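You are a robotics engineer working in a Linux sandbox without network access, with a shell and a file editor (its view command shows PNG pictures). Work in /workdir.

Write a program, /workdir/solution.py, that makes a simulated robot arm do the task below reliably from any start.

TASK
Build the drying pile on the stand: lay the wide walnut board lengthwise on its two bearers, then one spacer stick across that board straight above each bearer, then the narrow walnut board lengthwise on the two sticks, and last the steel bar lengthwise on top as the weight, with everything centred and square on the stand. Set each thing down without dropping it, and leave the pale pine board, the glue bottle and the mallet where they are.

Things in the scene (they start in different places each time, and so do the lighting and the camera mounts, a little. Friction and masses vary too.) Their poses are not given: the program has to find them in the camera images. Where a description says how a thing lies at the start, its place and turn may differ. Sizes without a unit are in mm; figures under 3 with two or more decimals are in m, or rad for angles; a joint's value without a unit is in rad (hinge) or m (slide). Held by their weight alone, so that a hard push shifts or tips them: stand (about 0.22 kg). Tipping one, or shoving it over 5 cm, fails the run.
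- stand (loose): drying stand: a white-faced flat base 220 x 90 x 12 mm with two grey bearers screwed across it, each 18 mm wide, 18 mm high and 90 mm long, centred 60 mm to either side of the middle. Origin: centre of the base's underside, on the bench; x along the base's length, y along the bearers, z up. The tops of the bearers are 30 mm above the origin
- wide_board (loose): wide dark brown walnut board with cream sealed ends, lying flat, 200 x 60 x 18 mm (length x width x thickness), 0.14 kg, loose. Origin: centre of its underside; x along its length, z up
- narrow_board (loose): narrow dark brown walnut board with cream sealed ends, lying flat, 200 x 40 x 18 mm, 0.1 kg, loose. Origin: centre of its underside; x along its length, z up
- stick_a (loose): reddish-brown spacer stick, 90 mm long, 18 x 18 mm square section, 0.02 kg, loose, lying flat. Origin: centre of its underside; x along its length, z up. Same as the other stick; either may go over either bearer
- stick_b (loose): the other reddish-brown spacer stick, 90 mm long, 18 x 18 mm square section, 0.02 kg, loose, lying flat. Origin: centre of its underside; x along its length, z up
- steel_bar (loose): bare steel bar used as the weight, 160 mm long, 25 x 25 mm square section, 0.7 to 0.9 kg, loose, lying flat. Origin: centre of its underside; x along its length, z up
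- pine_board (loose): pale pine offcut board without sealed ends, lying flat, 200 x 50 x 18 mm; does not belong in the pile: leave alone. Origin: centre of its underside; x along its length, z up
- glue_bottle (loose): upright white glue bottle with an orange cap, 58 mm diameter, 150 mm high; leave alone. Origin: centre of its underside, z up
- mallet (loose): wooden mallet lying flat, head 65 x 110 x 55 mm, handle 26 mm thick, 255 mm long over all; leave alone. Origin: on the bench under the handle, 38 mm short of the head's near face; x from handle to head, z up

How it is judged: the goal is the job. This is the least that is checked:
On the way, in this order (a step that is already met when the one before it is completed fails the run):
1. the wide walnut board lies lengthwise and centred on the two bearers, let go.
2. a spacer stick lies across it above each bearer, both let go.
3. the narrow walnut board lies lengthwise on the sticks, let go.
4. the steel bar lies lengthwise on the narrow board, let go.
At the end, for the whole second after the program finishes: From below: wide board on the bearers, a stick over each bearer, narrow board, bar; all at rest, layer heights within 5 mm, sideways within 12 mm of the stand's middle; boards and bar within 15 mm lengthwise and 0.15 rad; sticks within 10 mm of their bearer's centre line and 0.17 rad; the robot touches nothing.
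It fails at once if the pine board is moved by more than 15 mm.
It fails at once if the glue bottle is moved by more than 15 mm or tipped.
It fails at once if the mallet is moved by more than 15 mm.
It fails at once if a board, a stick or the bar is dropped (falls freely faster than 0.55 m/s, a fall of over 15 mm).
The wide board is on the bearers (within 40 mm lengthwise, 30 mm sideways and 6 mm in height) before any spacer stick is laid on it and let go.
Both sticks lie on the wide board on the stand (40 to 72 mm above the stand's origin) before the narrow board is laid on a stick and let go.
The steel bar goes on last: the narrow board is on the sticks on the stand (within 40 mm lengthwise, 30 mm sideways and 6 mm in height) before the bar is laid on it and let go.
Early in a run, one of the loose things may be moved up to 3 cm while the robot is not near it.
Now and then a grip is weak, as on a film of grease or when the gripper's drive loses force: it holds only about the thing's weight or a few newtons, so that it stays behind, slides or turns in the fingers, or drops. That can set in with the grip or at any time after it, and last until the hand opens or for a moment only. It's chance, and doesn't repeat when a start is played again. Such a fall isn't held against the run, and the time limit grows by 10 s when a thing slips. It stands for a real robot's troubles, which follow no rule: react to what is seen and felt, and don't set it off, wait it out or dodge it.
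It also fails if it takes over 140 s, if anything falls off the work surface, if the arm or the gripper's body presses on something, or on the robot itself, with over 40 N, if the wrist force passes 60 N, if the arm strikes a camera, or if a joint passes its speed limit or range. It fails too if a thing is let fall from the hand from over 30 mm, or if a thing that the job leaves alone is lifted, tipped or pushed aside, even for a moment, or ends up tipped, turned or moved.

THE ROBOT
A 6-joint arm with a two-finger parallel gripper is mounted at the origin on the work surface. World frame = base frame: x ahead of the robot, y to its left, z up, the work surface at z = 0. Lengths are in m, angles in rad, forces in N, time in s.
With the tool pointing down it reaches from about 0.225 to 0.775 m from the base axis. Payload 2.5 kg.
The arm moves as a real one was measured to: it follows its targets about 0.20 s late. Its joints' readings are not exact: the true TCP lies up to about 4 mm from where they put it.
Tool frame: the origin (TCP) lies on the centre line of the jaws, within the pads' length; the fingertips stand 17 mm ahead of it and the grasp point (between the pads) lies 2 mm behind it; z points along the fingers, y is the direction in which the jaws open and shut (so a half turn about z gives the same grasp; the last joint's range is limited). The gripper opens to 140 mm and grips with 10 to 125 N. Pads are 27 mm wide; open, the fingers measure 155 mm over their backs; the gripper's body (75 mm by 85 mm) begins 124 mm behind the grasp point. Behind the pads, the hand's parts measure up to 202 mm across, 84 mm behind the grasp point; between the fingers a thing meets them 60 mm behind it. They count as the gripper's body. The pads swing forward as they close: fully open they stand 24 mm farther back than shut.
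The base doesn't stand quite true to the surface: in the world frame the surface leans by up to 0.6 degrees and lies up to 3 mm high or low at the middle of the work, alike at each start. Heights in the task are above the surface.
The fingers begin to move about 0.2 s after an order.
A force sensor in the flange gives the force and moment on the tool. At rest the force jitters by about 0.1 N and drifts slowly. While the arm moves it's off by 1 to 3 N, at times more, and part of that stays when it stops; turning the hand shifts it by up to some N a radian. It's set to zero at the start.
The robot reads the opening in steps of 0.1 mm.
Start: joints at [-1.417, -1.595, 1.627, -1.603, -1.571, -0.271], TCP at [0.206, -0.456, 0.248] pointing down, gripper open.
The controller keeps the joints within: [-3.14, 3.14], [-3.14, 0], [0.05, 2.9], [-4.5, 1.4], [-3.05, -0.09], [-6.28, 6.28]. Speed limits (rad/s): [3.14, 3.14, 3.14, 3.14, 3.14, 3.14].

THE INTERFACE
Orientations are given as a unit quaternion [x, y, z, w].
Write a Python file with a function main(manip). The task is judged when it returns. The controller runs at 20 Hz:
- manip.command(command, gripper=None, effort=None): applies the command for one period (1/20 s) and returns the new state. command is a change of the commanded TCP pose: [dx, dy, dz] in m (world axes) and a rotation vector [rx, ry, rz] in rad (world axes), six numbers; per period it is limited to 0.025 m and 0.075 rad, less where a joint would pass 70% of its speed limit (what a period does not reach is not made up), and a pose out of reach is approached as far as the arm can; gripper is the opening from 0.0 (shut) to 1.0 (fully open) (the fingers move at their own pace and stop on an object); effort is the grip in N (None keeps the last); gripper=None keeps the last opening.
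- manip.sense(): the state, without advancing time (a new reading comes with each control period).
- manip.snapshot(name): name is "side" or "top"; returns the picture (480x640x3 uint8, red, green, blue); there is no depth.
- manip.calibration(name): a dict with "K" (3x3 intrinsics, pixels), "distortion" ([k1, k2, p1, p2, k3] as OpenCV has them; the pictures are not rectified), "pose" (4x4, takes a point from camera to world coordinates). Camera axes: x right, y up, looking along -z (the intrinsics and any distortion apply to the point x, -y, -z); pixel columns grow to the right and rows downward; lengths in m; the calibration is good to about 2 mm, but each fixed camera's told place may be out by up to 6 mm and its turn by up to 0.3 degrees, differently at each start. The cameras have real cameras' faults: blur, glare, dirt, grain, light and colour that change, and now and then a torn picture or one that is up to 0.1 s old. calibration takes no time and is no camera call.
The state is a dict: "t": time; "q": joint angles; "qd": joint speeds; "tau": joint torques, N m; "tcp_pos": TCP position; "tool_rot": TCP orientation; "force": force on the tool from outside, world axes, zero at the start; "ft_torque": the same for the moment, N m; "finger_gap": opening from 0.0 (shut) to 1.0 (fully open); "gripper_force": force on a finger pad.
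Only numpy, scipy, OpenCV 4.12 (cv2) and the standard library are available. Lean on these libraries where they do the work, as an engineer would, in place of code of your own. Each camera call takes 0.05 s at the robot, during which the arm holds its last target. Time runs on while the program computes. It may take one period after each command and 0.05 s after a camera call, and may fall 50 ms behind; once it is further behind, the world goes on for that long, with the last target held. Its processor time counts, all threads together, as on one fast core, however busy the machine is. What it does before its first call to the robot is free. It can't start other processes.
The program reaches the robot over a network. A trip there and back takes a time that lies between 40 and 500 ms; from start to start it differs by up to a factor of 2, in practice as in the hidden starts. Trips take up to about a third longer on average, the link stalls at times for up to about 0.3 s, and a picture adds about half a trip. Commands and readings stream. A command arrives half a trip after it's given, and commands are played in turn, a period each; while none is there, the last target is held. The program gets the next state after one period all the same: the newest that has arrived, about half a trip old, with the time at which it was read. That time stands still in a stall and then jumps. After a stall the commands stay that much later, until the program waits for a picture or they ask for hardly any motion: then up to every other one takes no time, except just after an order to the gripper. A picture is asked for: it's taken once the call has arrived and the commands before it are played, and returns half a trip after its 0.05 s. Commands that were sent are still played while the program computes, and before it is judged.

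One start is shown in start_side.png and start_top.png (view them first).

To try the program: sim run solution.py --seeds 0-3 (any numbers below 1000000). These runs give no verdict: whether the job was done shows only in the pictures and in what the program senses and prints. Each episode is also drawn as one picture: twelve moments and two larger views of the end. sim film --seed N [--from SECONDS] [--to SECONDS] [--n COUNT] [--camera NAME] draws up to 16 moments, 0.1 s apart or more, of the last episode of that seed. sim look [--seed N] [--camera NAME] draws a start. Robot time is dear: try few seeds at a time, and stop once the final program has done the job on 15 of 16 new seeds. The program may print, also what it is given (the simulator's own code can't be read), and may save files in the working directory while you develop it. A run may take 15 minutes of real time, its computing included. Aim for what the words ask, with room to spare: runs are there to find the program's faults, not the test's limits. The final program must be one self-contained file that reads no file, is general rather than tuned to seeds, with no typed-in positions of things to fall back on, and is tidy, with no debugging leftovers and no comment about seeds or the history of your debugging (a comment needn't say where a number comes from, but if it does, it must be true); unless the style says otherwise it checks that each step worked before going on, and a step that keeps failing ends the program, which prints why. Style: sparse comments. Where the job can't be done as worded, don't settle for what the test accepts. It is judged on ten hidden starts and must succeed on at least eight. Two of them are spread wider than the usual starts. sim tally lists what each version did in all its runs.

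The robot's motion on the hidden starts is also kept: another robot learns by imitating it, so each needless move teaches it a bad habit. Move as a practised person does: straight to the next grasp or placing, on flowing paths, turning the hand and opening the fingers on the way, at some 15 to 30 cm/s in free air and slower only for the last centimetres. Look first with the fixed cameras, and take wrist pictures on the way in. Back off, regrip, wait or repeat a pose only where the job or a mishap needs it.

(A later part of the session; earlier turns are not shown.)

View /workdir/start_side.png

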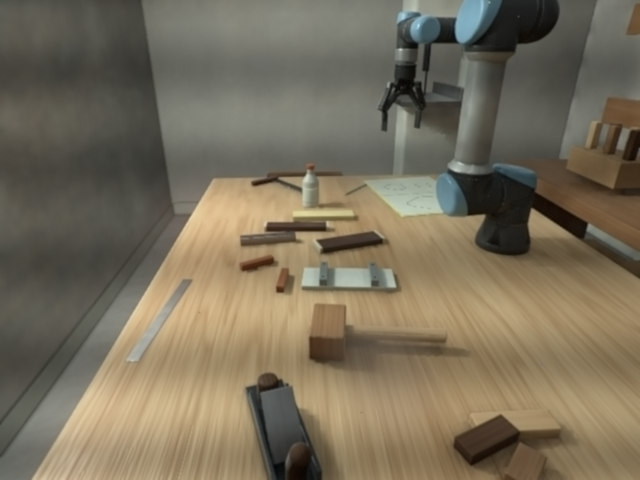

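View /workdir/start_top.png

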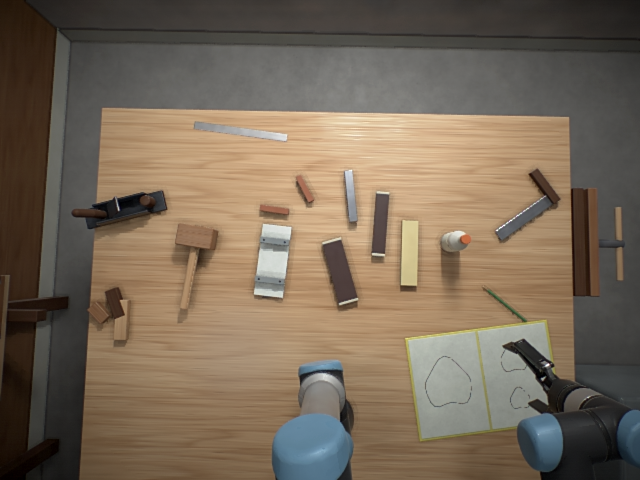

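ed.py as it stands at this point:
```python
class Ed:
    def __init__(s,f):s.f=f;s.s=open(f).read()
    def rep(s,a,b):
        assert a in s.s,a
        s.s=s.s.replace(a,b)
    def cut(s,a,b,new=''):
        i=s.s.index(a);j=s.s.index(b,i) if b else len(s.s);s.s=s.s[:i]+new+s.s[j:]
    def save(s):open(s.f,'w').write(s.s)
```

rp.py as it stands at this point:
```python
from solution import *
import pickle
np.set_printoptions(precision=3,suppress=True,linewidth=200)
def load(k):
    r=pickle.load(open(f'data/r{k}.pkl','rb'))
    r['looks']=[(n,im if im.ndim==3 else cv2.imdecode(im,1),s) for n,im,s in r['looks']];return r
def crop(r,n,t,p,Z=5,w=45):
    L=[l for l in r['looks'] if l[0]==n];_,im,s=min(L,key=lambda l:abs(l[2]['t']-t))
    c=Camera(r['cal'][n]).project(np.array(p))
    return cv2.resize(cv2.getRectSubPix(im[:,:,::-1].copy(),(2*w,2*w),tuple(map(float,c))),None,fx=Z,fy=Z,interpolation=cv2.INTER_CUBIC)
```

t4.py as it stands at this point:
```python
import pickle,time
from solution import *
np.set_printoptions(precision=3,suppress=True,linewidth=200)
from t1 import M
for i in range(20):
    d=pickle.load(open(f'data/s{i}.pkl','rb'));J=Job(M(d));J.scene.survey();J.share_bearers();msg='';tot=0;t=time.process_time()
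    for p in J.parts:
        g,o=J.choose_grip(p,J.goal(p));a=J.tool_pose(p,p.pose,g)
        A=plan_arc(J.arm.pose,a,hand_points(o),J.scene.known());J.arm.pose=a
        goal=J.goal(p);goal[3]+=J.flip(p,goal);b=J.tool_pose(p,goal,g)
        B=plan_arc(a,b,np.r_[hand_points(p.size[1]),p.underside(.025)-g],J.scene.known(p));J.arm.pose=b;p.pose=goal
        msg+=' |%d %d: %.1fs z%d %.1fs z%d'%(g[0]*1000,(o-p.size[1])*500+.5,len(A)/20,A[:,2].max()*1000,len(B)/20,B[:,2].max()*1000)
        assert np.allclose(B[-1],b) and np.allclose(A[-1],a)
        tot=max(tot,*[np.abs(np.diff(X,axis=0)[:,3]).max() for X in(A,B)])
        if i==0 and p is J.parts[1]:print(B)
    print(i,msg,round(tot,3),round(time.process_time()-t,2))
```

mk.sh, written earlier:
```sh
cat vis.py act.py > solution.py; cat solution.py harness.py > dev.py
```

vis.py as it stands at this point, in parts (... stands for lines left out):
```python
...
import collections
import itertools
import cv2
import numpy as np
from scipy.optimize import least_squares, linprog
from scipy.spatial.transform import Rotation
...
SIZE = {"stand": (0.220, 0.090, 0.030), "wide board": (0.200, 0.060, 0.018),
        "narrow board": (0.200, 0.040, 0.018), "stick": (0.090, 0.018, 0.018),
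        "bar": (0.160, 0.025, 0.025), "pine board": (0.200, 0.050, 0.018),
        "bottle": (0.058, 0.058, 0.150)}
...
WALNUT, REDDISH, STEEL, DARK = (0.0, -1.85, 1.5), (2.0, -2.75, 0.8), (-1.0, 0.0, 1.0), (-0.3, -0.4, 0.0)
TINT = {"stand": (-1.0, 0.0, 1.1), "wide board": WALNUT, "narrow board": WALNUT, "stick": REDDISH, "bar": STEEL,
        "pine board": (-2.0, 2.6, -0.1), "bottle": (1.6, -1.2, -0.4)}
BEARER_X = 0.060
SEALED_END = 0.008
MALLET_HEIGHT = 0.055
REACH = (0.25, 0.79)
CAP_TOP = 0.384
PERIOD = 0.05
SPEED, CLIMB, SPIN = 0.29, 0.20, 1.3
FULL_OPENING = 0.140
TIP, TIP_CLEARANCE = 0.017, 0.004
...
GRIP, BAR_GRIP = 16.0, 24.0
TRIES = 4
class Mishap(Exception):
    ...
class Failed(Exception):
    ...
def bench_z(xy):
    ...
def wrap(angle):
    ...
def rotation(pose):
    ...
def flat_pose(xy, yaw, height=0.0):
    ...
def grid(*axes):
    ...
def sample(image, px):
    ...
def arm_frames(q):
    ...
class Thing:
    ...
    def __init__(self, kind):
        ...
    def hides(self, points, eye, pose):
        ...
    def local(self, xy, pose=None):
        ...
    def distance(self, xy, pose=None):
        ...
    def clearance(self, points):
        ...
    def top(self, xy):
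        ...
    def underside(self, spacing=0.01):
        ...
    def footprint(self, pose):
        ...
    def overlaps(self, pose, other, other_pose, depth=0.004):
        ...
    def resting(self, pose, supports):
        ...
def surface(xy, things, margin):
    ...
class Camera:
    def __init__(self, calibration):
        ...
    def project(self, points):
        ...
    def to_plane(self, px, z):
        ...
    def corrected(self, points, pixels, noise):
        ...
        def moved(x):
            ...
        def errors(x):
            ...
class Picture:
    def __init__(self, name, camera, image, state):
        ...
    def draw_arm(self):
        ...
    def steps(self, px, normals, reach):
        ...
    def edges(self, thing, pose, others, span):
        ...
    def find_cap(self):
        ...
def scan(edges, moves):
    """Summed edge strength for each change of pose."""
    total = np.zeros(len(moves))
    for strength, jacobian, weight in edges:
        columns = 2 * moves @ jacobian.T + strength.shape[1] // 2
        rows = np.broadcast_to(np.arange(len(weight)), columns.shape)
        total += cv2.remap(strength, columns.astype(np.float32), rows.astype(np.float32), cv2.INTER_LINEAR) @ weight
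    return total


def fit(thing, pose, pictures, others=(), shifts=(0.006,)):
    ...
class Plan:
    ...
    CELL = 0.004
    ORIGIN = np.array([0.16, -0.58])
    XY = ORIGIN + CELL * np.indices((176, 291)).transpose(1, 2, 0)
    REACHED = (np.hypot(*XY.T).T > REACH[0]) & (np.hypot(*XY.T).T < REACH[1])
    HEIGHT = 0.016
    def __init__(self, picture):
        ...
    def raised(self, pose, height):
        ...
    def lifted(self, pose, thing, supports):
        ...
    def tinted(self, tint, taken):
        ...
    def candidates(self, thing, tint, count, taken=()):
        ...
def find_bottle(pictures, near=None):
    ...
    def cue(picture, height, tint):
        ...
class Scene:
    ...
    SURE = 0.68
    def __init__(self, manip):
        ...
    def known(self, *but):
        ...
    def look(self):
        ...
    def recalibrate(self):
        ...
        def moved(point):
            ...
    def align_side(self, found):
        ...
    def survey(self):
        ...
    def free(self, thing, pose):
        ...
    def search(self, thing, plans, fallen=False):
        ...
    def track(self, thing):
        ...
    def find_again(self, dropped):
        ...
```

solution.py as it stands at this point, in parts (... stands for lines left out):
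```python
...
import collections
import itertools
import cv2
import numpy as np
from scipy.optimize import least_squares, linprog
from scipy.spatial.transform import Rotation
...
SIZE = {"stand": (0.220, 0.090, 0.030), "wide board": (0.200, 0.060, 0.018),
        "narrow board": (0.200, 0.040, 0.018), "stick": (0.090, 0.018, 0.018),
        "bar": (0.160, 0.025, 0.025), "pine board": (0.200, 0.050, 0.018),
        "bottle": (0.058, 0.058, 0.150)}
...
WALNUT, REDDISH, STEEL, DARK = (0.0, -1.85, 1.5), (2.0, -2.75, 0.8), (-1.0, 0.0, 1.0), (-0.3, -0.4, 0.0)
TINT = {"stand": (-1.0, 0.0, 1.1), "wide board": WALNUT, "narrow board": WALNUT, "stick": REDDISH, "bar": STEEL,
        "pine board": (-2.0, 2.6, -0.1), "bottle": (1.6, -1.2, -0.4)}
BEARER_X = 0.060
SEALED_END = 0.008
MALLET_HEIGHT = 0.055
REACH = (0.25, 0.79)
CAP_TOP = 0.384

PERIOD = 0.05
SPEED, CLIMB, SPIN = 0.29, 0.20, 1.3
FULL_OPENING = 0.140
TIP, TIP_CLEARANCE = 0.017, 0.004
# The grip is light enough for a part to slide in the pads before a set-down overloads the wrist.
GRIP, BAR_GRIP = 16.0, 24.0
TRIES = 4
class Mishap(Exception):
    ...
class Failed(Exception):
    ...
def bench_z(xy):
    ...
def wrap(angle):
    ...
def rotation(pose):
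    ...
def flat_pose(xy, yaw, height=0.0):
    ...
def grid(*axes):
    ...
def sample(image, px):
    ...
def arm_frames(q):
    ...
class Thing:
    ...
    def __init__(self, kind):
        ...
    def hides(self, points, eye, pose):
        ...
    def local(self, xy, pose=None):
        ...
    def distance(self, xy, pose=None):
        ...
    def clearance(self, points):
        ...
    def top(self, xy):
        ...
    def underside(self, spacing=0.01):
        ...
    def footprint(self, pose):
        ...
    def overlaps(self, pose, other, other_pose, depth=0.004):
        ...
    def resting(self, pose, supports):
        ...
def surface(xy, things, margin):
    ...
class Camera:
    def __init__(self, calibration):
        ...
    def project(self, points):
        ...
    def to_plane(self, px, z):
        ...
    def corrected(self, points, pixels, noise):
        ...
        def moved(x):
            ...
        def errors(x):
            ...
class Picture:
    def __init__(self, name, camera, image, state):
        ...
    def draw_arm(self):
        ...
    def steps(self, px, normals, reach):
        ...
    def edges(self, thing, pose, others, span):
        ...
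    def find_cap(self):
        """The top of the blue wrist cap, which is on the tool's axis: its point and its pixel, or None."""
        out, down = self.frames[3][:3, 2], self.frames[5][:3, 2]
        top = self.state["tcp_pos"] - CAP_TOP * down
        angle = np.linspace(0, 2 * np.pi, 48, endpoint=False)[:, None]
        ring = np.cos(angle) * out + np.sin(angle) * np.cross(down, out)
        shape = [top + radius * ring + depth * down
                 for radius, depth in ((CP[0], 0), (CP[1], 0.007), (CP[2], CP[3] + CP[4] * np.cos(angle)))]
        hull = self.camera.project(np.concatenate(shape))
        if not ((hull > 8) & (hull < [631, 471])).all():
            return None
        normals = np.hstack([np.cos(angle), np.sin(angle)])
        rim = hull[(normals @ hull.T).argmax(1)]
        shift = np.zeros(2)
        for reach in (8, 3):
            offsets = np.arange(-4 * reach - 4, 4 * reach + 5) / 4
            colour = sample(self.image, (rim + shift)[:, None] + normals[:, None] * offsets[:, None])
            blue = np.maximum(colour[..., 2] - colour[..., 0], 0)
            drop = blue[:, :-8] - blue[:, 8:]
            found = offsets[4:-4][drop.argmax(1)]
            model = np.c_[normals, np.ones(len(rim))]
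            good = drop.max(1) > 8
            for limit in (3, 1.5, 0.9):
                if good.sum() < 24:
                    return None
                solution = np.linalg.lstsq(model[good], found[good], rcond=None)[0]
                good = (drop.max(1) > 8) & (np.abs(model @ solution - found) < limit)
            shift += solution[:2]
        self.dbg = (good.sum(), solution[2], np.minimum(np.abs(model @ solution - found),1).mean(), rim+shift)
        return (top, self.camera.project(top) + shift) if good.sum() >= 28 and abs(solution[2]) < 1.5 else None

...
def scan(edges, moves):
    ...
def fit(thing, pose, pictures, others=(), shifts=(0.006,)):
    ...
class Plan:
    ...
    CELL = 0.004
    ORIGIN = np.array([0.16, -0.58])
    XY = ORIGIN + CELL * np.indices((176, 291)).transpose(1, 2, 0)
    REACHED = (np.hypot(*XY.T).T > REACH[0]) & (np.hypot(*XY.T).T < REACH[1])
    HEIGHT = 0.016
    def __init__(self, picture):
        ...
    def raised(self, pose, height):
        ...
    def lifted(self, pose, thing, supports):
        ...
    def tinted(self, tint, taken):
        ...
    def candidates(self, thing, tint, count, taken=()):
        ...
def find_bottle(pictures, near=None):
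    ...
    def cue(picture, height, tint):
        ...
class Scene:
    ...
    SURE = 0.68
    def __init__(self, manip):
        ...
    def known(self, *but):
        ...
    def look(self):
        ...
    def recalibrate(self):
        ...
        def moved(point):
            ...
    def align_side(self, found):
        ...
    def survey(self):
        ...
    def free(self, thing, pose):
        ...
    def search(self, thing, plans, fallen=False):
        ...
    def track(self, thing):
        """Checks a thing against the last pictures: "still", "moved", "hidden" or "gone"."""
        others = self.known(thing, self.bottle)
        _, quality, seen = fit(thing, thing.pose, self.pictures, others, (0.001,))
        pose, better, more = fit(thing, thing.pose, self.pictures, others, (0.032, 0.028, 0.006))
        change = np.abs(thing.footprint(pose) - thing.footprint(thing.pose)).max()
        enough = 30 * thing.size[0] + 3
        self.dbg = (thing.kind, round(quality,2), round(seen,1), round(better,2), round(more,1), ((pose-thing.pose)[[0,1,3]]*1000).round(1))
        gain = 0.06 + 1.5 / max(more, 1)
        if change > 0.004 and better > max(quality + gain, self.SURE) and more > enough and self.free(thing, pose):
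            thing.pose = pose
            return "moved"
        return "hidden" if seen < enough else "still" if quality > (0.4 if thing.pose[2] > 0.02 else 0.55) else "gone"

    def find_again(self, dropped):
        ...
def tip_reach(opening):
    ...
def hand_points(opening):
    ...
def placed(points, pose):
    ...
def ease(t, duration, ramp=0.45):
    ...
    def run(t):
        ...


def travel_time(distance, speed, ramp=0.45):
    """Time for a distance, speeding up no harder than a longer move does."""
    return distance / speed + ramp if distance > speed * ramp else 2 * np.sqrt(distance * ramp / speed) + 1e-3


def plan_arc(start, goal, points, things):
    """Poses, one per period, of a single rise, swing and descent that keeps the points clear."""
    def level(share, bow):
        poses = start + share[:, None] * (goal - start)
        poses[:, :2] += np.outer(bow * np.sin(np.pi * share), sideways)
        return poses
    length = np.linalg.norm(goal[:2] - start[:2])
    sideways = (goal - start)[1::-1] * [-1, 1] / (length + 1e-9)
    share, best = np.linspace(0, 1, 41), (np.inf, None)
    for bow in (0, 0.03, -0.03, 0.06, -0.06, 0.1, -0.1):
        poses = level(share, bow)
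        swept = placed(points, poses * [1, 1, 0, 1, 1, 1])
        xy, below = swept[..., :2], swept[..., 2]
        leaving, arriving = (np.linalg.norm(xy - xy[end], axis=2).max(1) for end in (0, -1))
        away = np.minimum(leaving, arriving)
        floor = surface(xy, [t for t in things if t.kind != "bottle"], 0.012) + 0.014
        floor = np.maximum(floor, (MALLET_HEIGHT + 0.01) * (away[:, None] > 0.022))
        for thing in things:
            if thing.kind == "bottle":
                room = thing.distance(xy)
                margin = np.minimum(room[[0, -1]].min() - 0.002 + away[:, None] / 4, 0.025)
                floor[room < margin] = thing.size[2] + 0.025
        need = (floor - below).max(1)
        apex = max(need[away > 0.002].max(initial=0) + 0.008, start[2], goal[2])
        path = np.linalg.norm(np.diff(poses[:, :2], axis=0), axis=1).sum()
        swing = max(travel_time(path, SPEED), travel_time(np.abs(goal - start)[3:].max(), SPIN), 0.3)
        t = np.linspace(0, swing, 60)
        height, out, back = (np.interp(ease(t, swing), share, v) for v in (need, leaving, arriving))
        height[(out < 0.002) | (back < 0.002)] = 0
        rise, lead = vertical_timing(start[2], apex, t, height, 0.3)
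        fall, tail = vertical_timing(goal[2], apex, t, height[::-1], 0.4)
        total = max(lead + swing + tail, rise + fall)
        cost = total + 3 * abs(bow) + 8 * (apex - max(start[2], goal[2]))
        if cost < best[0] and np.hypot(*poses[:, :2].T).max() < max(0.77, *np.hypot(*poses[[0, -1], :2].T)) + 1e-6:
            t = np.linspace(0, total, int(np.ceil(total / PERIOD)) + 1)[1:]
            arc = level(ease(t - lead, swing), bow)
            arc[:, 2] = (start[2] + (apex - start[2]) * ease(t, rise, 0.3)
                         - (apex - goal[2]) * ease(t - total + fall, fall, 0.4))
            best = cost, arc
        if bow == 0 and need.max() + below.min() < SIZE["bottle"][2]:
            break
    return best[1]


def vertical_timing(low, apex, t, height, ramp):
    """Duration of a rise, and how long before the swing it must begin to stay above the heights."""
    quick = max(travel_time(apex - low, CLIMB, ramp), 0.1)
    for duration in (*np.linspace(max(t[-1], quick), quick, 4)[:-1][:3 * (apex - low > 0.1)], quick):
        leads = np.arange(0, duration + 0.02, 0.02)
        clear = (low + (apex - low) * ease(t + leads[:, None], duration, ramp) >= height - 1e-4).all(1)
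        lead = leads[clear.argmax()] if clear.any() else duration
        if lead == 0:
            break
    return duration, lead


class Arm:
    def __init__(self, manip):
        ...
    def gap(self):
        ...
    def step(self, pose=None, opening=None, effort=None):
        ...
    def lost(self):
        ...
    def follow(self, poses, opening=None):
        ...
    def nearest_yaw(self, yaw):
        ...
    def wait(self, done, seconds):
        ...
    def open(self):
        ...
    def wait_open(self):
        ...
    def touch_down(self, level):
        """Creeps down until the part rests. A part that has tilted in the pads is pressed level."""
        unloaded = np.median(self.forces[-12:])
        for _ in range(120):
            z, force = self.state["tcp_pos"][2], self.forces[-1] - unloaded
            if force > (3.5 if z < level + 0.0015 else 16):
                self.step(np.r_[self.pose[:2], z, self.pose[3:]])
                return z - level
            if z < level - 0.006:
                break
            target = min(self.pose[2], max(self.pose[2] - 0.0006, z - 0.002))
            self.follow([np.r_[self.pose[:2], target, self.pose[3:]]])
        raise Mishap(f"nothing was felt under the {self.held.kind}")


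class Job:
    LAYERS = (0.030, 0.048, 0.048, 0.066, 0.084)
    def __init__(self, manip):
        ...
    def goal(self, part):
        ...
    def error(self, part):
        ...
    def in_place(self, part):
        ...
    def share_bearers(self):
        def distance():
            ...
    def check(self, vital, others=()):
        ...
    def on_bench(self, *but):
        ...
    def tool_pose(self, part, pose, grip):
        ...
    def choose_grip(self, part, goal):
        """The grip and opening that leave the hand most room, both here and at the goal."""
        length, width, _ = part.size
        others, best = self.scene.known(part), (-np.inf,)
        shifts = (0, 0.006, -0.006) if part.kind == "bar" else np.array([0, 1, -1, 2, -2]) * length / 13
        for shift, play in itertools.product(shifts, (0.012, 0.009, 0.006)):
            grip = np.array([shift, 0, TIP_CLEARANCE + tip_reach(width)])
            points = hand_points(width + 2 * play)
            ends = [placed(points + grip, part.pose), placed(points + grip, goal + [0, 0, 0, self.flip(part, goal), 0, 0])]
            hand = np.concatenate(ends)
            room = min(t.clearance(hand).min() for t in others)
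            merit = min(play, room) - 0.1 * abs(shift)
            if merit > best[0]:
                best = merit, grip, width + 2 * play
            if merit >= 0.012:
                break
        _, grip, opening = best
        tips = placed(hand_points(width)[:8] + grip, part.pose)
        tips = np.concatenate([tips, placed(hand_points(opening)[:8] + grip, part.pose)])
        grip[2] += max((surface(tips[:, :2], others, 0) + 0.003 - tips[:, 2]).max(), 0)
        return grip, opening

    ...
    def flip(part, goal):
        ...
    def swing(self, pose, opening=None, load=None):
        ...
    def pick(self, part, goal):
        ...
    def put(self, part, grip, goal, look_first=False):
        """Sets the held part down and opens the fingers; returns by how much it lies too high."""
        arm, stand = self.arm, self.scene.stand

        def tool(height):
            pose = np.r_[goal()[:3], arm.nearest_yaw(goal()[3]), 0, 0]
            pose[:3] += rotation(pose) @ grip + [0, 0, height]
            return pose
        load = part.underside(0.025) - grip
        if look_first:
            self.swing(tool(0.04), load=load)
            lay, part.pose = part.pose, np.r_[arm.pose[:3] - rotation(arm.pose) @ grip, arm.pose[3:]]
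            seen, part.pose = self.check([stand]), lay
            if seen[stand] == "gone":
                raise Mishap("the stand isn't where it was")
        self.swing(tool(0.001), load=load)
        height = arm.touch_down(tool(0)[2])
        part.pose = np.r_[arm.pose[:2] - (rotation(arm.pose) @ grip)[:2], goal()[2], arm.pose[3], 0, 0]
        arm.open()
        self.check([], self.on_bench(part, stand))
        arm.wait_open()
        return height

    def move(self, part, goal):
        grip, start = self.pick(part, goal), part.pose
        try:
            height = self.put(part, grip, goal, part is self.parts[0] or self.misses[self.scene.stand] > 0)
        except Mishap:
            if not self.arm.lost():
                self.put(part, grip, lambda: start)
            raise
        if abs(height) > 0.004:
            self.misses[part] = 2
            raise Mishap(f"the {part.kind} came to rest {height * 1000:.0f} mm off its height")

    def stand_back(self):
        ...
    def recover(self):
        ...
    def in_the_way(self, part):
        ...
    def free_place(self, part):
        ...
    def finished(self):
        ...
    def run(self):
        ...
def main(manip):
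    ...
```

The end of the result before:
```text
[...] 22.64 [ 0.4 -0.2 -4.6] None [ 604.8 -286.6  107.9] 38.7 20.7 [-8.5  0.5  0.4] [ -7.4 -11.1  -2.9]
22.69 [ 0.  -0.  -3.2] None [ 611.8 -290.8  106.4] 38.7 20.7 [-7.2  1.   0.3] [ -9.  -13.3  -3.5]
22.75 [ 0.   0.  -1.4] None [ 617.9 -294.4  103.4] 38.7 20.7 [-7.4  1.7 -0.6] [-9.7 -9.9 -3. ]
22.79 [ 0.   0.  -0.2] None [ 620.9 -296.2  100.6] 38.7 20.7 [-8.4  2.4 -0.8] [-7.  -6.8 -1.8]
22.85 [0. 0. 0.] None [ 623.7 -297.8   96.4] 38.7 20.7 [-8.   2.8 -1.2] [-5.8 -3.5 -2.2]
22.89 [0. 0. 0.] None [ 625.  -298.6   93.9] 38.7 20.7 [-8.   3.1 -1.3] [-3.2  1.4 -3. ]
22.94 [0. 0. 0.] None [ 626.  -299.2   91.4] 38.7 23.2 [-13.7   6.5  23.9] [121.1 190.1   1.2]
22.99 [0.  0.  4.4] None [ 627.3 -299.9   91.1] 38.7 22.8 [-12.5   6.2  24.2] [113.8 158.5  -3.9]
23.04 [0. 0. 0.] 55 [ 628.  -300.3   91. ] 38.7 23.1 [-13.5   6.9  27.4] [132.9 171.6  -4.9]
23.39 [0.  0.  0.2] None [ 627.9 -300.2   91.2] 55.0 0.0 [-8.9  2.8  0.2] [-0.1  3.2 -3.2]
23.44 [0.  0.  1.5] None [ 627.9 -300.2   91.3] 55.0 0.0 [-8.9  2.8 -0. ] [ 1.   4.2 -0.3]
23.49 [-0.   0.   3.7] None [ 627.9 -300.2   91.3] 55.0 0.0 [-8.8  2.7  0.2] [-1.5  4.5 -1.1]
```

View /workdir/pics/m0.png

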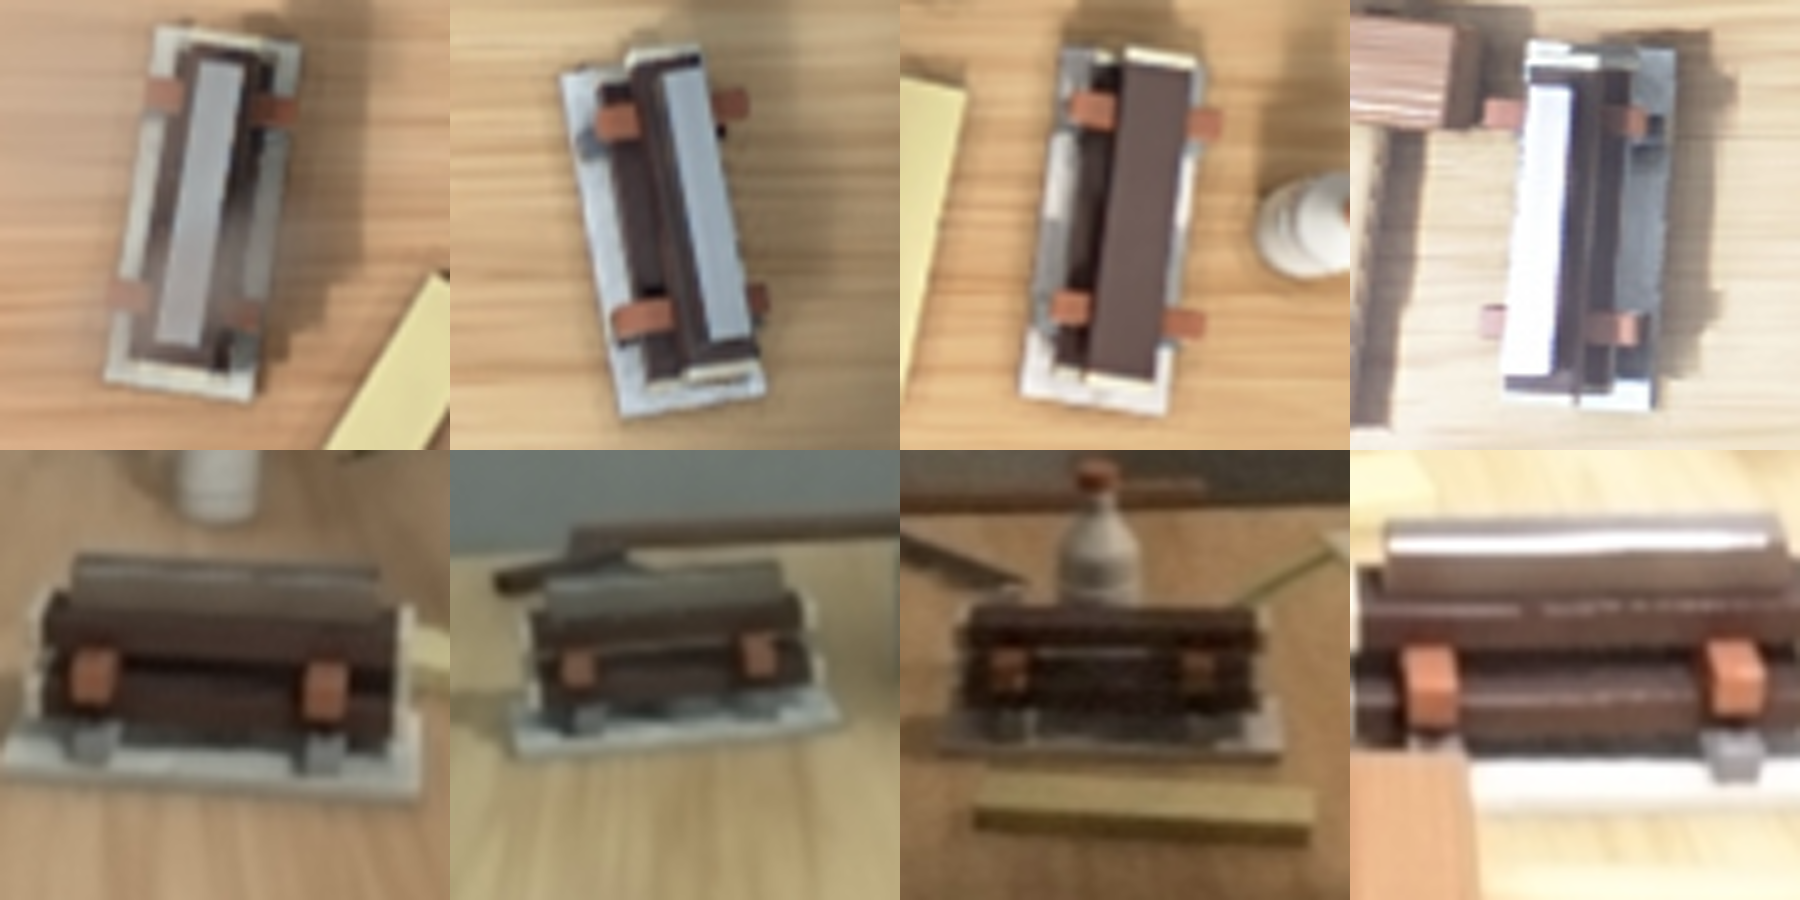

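```bash
cd /workdir; python3 - <<'E'
from ed import Ed
v=Ed('vis.py')
v.rep("rows.astype(np.float32), cv2.INTER_LINEAR) @ weight","rows.astype(np.float32), cv2.INTER_CUBIC) @ weight")
v.save()
E
sh mk.sh; cat > cal.py <<'E'
from rp import *
import sys,solution
runs=[]
for k in sys.argv[1:]:
    r=load(k);cam=Camera(r['cal']['top']);log=r['log']
    tops=[Picture('top',cam,im,s) for n,im,s in r['looks'] if n=='top']
    caps=[(p,c) for p in tops if np.abs(p.state['qd'][:3]).max()<.015 and (c:=p.find_cap())]
    rel=[]
    for i,(c,g,e,s) in enumerate(log):
        gap=s['finger_gap']*.14
        if g and s['gripper_force']>5 and g*.14>gap+.01 and s['tcp_pos'][2]>.04:
            st=min(tops,key=lambda p:abs(p.state['t']-s['t']-.3)).state;rel.append((st,gap))
    placed_=[];obs=[]
    stand=Thing('stand');stand.pose=dict(r['survey'])['stand'] if 'survey' in r else np.array([.466,.276,0,-.04,0,0])
    for j,(st,gap) in enumerate(rel[:5]):
        th=Thing(['wide board','stick','stick','narrow board','bar'][j]);R=Rotation.from_quat(st['tool_rot']).as_matrix()
        yaw=np.arctan2(R[1,0],R[0,0]);c0=min(caps,key=lambda c:abs(c[0].state['t']-st['t']))[1]
        off=cam.to_plane(c0[1],c0[0][2])-c0[0]
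        pose=flat_pose(st['tcp_pos']+off,yaw,Job.LAYERS[j]);t1=rel[j+1][0]['t']-1.5 if j+1<len(rel) else 99
        if j==1 and len(rel)>3:t1=rel[3][0]['t']-1.5
        F=[fit(th,pose,[p],[],(.012,.006)) for p in tops if st['t']+.5<p.state['t']<t1]
        F=[f for f in F if f[1]>.75]
        if not F: continue
        f=max(F,key=lambda f:f[2])
        if f[2]<(7 if th.kind=='stick' else 10):continue
        P=f[0][:3]+[0,0,th.size[2]]
        obs.append((cam.project(P),P[2],st['tcp_pos'],np.array([-np.sin(yaw),np.cos(yaw),0]),th.kind,wrap(f[0][3]-yaw)))
    runs.append((cam,caps,obs));print(k,len(caps),[o[4] for o in obs],[round(o[5]*1000) for o in obs])
import copy
def res(x,show=False):
    o=[x[:4]/[10,10,3,2]]
    for i,(cam,caps,obs) in enumerate(runs):
        y=x[4+6*i:10+6*i];c=copy.copy(cam);c.eye=cam.eye+.004*y[:3];c.turn=cv2.Rodrigues(.003*y[3:])[0]@cam.turn;o.append(y)
        e=[]
        for p,(pt,px) in caps:
            out,down=p.frames[3][:3,2],p.frames[5][:3,2]
            q=pt+(x[0]*out+x[1]*np.cross(down,out)-x[2]*down)/1000
            e.append((c.to_plane(px,q[2])-q)[:2]*1000)
        o.append(np.ravel(e)/1.2)
        d=np.array([(c.to_plane(px,z+x[3]/1000)-t)@n*1000 for px,z,t,n,_,_ in obs]);o.append(d/1.)
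        if show:print(np.std(e,0).round(1),d.round(1),y.round(1))
    return np.concatenate(o)
s=least_squares(res,np.zeros(4+6*len(runs)),loss='soft_l1');print(s.x[:4]);res(s.x,True)
E
python3 cal.py A 438974 421491 422551 431434
```

```text
A 27 ['wide board', 'stick', 'stick', 'narrow board', 'bar'] [-6, 31, -9, 4, 0]
438974 12 ['stick', 'bar'] [-31, -13]
421491 12 ['wide board', 'stick', 'stick', 'narrow board', 'bar'] [-16, 13, -22, 10, 0]
422551 13 ['wide board', 'stick', 'stick', 'narrow board'] [-2, -53, 13, -12]
431434 10 ['stick', 'stick'] [4, -13]
[-3.519  1.647 -0.738 -0.443]
[0.3 0.3] [ 0.1  0.5 -0.7  1.4 -0.4] [ 1.  -1.2  0.1 -0.9 -0.4 -0.9]
[0.4 0.3] [-0.2 -0.2] [-1.1 -0.6 -0.4 -0.3  0.5  0.3]
[0.4 0.2] [-0.5 -0.4 -0.4  1.5 -1. ] [ 0.5 -1.1  0.4 -1.5 -0.3 -0.9]
[0.3 0.3] [-0.2 -2.5  1.1  0.6] [ 0.7 -0.   0.9 -0.7  0.1  0.6]
[0.3 0.3] [ 0.4 -0.7] [-0.2 -0.5 -0.  -0.2 -0.1  0.2]
```

```bash
cd /workdir; python3 - <<'E'
from ed import Ed
v=Ed('vis.py')
v.rep("CAP_TOP = 0.384\n","# From the TCP to the top of the wrist's blue cap (outward, sideways, up), calibrated on placed parts.\nCAP_OFFSET = (-0.0035, 0.0016, 0.3835)\n")
v.rep('''        top = self.state["tcp_pos"] - CAP_TOP * down
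''','''        top = self.state["tcp_pos"] + CAP_OFFSET @ np.array([out, np.cross(down, out), -down])
''')
v.rep("((CP[0], 0), (CP[1], 0.007), (CP[2], CP[3] + CP[4] * np.cos(angle)))","((0.030, 0), (0.0354, 0.007), (0.038, 0.037 + 0.018 * np.cos(angle)))")
v.cut("\nCP=[","def scan","\n\n")
v.cut("        self.dbg = (good","        return (top,")
v.rep("which is on the tool's axis","which marks the tool's axis")
v.rep('''        if change > 0.004 and better > max(quality + gain, self.SURE) and more > enough and self.free(thing, pose):''','''        if (change > 0.004 and quality < 0.87 and better > max(quality + gain, self.SURE) and more > enough
                and self.free(thing, pose)):''')
v.save()
a=Ed('act.py')
a.rep("z < level + 0.0015","z < level + 0.0025");a.rep("tool(0.001)","tool(0.0015)")
a.rep("- 0.1 * abs(shift)","- 0.15 * abs(shift)")
a.rep('''        if abs(height) > 0.004:
            self.misses[part] = 2
''','''        if not -0.004 < height < 0.015:
''')
a.cut("def plan_arc","def vertical_timing",'''def plan_arc(start, goal, points, things):
    """Poses, one per period, of a single rise, swing and descent that keeps the points clear."""
    def level(share, bow, delay):
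        poses = start + share[:, None] * (goal - start)
        poses[:, :2] += np.outer(bow * np.sin(np.pi * share), sideways)
        poses[:, 3] -= delay * np.sin(np.pi * share) / np.pi * (goal[3] - start[3])
        return poses
    sideways = (goal - start)[1::-1] * [-1, 1] / (np.linalg.norm(goal[:2] - start[:2]) + 1e-9)
    farthest = max(0.77, np.hypot(*start[:2]), np.hypot(*goal[:2])) + 1e-6
    share, best = np.linspace(0, 1, 41), (np.inf, None)
    for bow, delay in itertools.product((0, 0.03, -0.03, 0.07, -0.07), (0, 1, -1)):
        poses = level(share, bow, delay)
        if np.hypot(*poses[:, :2].T).max() > farthest:
            continue
        need, leaving, arriving = heights_needed(poses, points, things)
        apex = max(need.max() + 0.008, start[2], goal[2])
        steps = np.diff(poses, axis=0) * (len(share) - 1)
        swing = max(travel_time(np.hypot(*steps[:, :2].T).mean(), SPEED),
                    travel_time(np.abs(steps[:, 3:]).max(), SPIN), 0.3)
        t = np.linspace(0, swing, 60)
        height, out, back = (np.interp(ease(t, swing), share, v) for v in (need, leaving, arriving))
        height[(out < 0.002) | (back < 0.002)] = 0
        rise, lead = vertical_timing(start[2], apex, t, height, 0.3)
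        fall, tail = vertical_timing(goal[2], apex, t, height[::-1], 0.45)
        total = max(lead + swing + tail, rise + fall)
        cost = total + 3 * abs(bow) + 0.1 * abs(delay) + 8 * apex
        if cost < best[0]:
            t = np.linspace(0, total, int(np.ceil(total / PERIOD)) + 1)[1:]
            arc = level(ease(t - lead, swing), bow, delay)
            arc[:, 2] = (start[2] + (apex - start[2]) * ease(t, rise, 0.3)
                         - (apex - goal[2]) * ease(t - total + fall, fall, 0.45))
            best = cost, arc
        if apex < max(0.14, start[2] + 0.015, goal[2] + 0.015):
            break
    return best[1]


def heights_needed(poses, points, things):
    """Along a path: the lowest safe TCP height, and how far the points are from either end."""
    swept = placed(points, poses * [1, 1, 0, 1, 1, 1])
    xy = swept[..., :2]
    leaving, arriving = (np.linalg.norm(xy - xy[end], axis=2).max(1) for end in (0, -1))
    away = np.minimum(leaving, arriving)[:, None]
    floor = surface(xy, [t for t in things if t.kind != "bottle"], 0.012) + 0.014
    # The mallet isn't located: everything travels above it.
    floor = np.maximum(floor, (MALLET_HEIGHT + 0.01) * (away > 0.022))
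    for bottle in (t for t in things if t.kind == "bottle"):
        room = bottle.distance(xy)
        floor[room < np.minimum(room[[0, -1]].min() - 0.002 + away / 6, 0.025)] = bottle.size[2] + 0.025
    return (floor - swept[..., 2]).max(1) * (away.max() > 0.002), leaving, arriving


''')
a.save()
E
sh mk.sh; OMP_NUM_THREADS=1 python3 t4.py | sed -n '36,$p' | cut -c1-170 | sed -n '1p;8p;14,17p'
(cat solution.py; cat <<'E'
_swing=Job.swing
def sw(s,pose,opening=None,load=None):
    if load is not None and pose[2]-s.goal(s.arm.held)[2]<.03: pose=pose-[0,0,.009,0,0,0]
    _swing(s,pose,opening,load)
Job.swing=sw
def td(s,l):
    [s.step() for _ in range(8)];return 0.
Arm.touch_down=td
E
cat harness.py) > dev2.py; sim run dev2.py --seeds 10; python3 - <<'E'
from rp import *
r=load(458309)
for c,g,e,s in r['log']:
    if s['force'][2]>11:print(round(s['t'],2),(s['tcp_pos'][2]*1000).round(1),s['force'].round(1),round(s['finger_gap']*140,1),round(s['gripper_force'],1))
E
```

```text
0  |0 9: 2.1s z248 1.8s z90 |0 12: 1.7s z88 1.8s z94 |0 12: 1.6s z103 1.3s z94 |0 12: 1.8s z100 1.8s z107 |0 12: 1.6s z120 1.4s z126 0.059 0.06
7  |0 12: 2.6s z248 1.4s z90 |0 12: 2.1s z88 2.1s z94 |0 12: 2.1s z103 1.9s z94 |-30 12: 2.5s z86 2.5s z107 |0 12: 1.8s z120 1.6s z125 0.052 0.06
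13  |0 9: 2.9s z248 1.9s z90 |0 12: 2.5s z88 2.2s z94 |0 12: 2.8s z104 2.8s z94 |0 12: 1.6s z102 1.6s z108 |0 12: 2.0s z121 1.9s z127 0.064 0.06
14  |0 12: 3.0s z248 1.6s z90 |0 12: 2.0s z88 1.9s z94 |0 12: 2.0s z103 1.9s z94 |0 12: 1.7s z101 2.4s z202 |0 12: 1.8s z120 1.6s z126 0.064 0.11
15  |30 12: 2.8s z248 1.9s z90 |0 12: 1.8s z88 1.6s z94 |0 12: 2.2s z103 2.3s z94 |0 12: 1.8s z101 1.8s z108 |0 12: 2.1s z121 1.9s z126 0.064 0.06
16  |0 12: 3.5s z248 1.8s z90 |0 12: 1.6s z88 1.6s z94 |0 12: 2.0s z103 1.9s z94 |0 12: 2.2s z86 2.2s z107 |0 12: 1.9s z120 1.8s z126 0.065 0.05
seed 10: stopped at 34.02 s: the force at the wrist passed 60 N (34.02 s, 0.7 s of it while the program computed)
  peaks (forces smoothed over 0.04 s; joint_speed as a share of its limit): {'wrist_N': 60.6, 'joint_speed': 0.54}
  printed:
    Mishap: the stick slipped out of the fingers
    KEY 458309 
seed 10 drawn, picture: /workdir/pics/film_33_10.png
1 run
7.94 47.0 [-3.5  3.4 38. ] 59.2 19.6
7.99 46.5 [-3.5  3.5 39.8] 59.2 19.9
8.04 45.7 [-3.   3.9 39.2] 59.2 20.3
8.09 45.0 [-3.1  4.7 41.3] 59.2 20.7
8.14 44.6 [-2.8  4.7 40.6] 59.2 20.9
8.19 44.3 [-2.9  4.2 41. ] 59.2 21.0
8.24 44.1 [-2.7  4.5 41. ] 59.2 21.0
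8.29 44.0 [-3.8  4.9 44.3] 59.2 21.4
14.64 68.1 [-6.2  6.2 40.8] 17.0 21.6
14.69 67.3 [-5.1  6.1 37.7] 17.0 21.6
14.74 66.4 [-3.9  5.9 40.4] 17.0 22.3
14.79 65.8 [-4.   5.9 36.8] 17.0 22.1
14.84 65.4 [-8.2  7.3 49.7] 17.0 23.6
15.28 63.7 [ 3.9  1.6 24.8] 32.8 12.3
15.33 63.7 [ 3.9  1.5 24.8] 32.8 12.3
15.38 63.7 [ 3.7  1.4 24.4] 32.8 12.2
15.43 63.7 [ 4.9  1.1 21.6] 32.8 10.7
15.48 63.9 [ 3.9  0.7 14.5] 32.9 7.2
24.79 68.0 [-8.2  1.7 35.9] 17.0 20.7
24.84 67.8 [-8.3  1.6 42.8] 17.0 21.3
24.88 67.3 [-5.2  0.3 37.2] 17.0 21.0
24.94 66.5 [-4.2 -0.  36.2] 17.0 21.2
24.99 66.0 [-4.9  0.  42.3] 17.0 22.2
25.04 65.9 [-7.8  0.3 45.2] 17.0 22.4
25.09 65.8 [-8.7  0.6 46.2] 17.0 22.5
25.14 65.8 [-8.9  0.6 46.6] 17.0 22.5
25.51 63.5 [ 3.9  0.7 20.2] 32.9 10.1
25.55 63.4 [ 4.1  0.7 20.2] 32.9 10.2
25.61 63.4 [ 4.2  0.6 20. ] 32.9 10.0
25.66 63.5 [ 4.5  0.6 17.7] 32.9 8.8
29.45 85.1 [-7.  -1.2 34.1] 39.2 19.1
29.5 84.7 [-6.2 -0.9 37.7] 39.2 19.4
29.55 83.9 [-7.7 -1.6 38.3] 39.2 19.8
29.6 83.1 [-7.4 -2.4 37.9] 39.2 20.1
29.65 82.5 [-7.6 -2.4 37.9] 39.2 20.3
29.7 82.2 [-7.7 -3.7 38.2] 39.2 20.4
29.75 82.0 [-7.3 -2.8 39.1] 39.2 20.6
29.8 81.9 [-8.9 -2.2 41.8] 39.2 20.9
33.83 104.1 [-5.7  0.1 38.6] 23.8 29.1
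33.88 103.8 [-7.6  2.4 45.5] 23.8 29.6
33.92 103.6 [-9.6  2.2 54.8] 23.8 30.6
33.98 103.4 [-10.    3.1  55.9] 23.8 30.7
```

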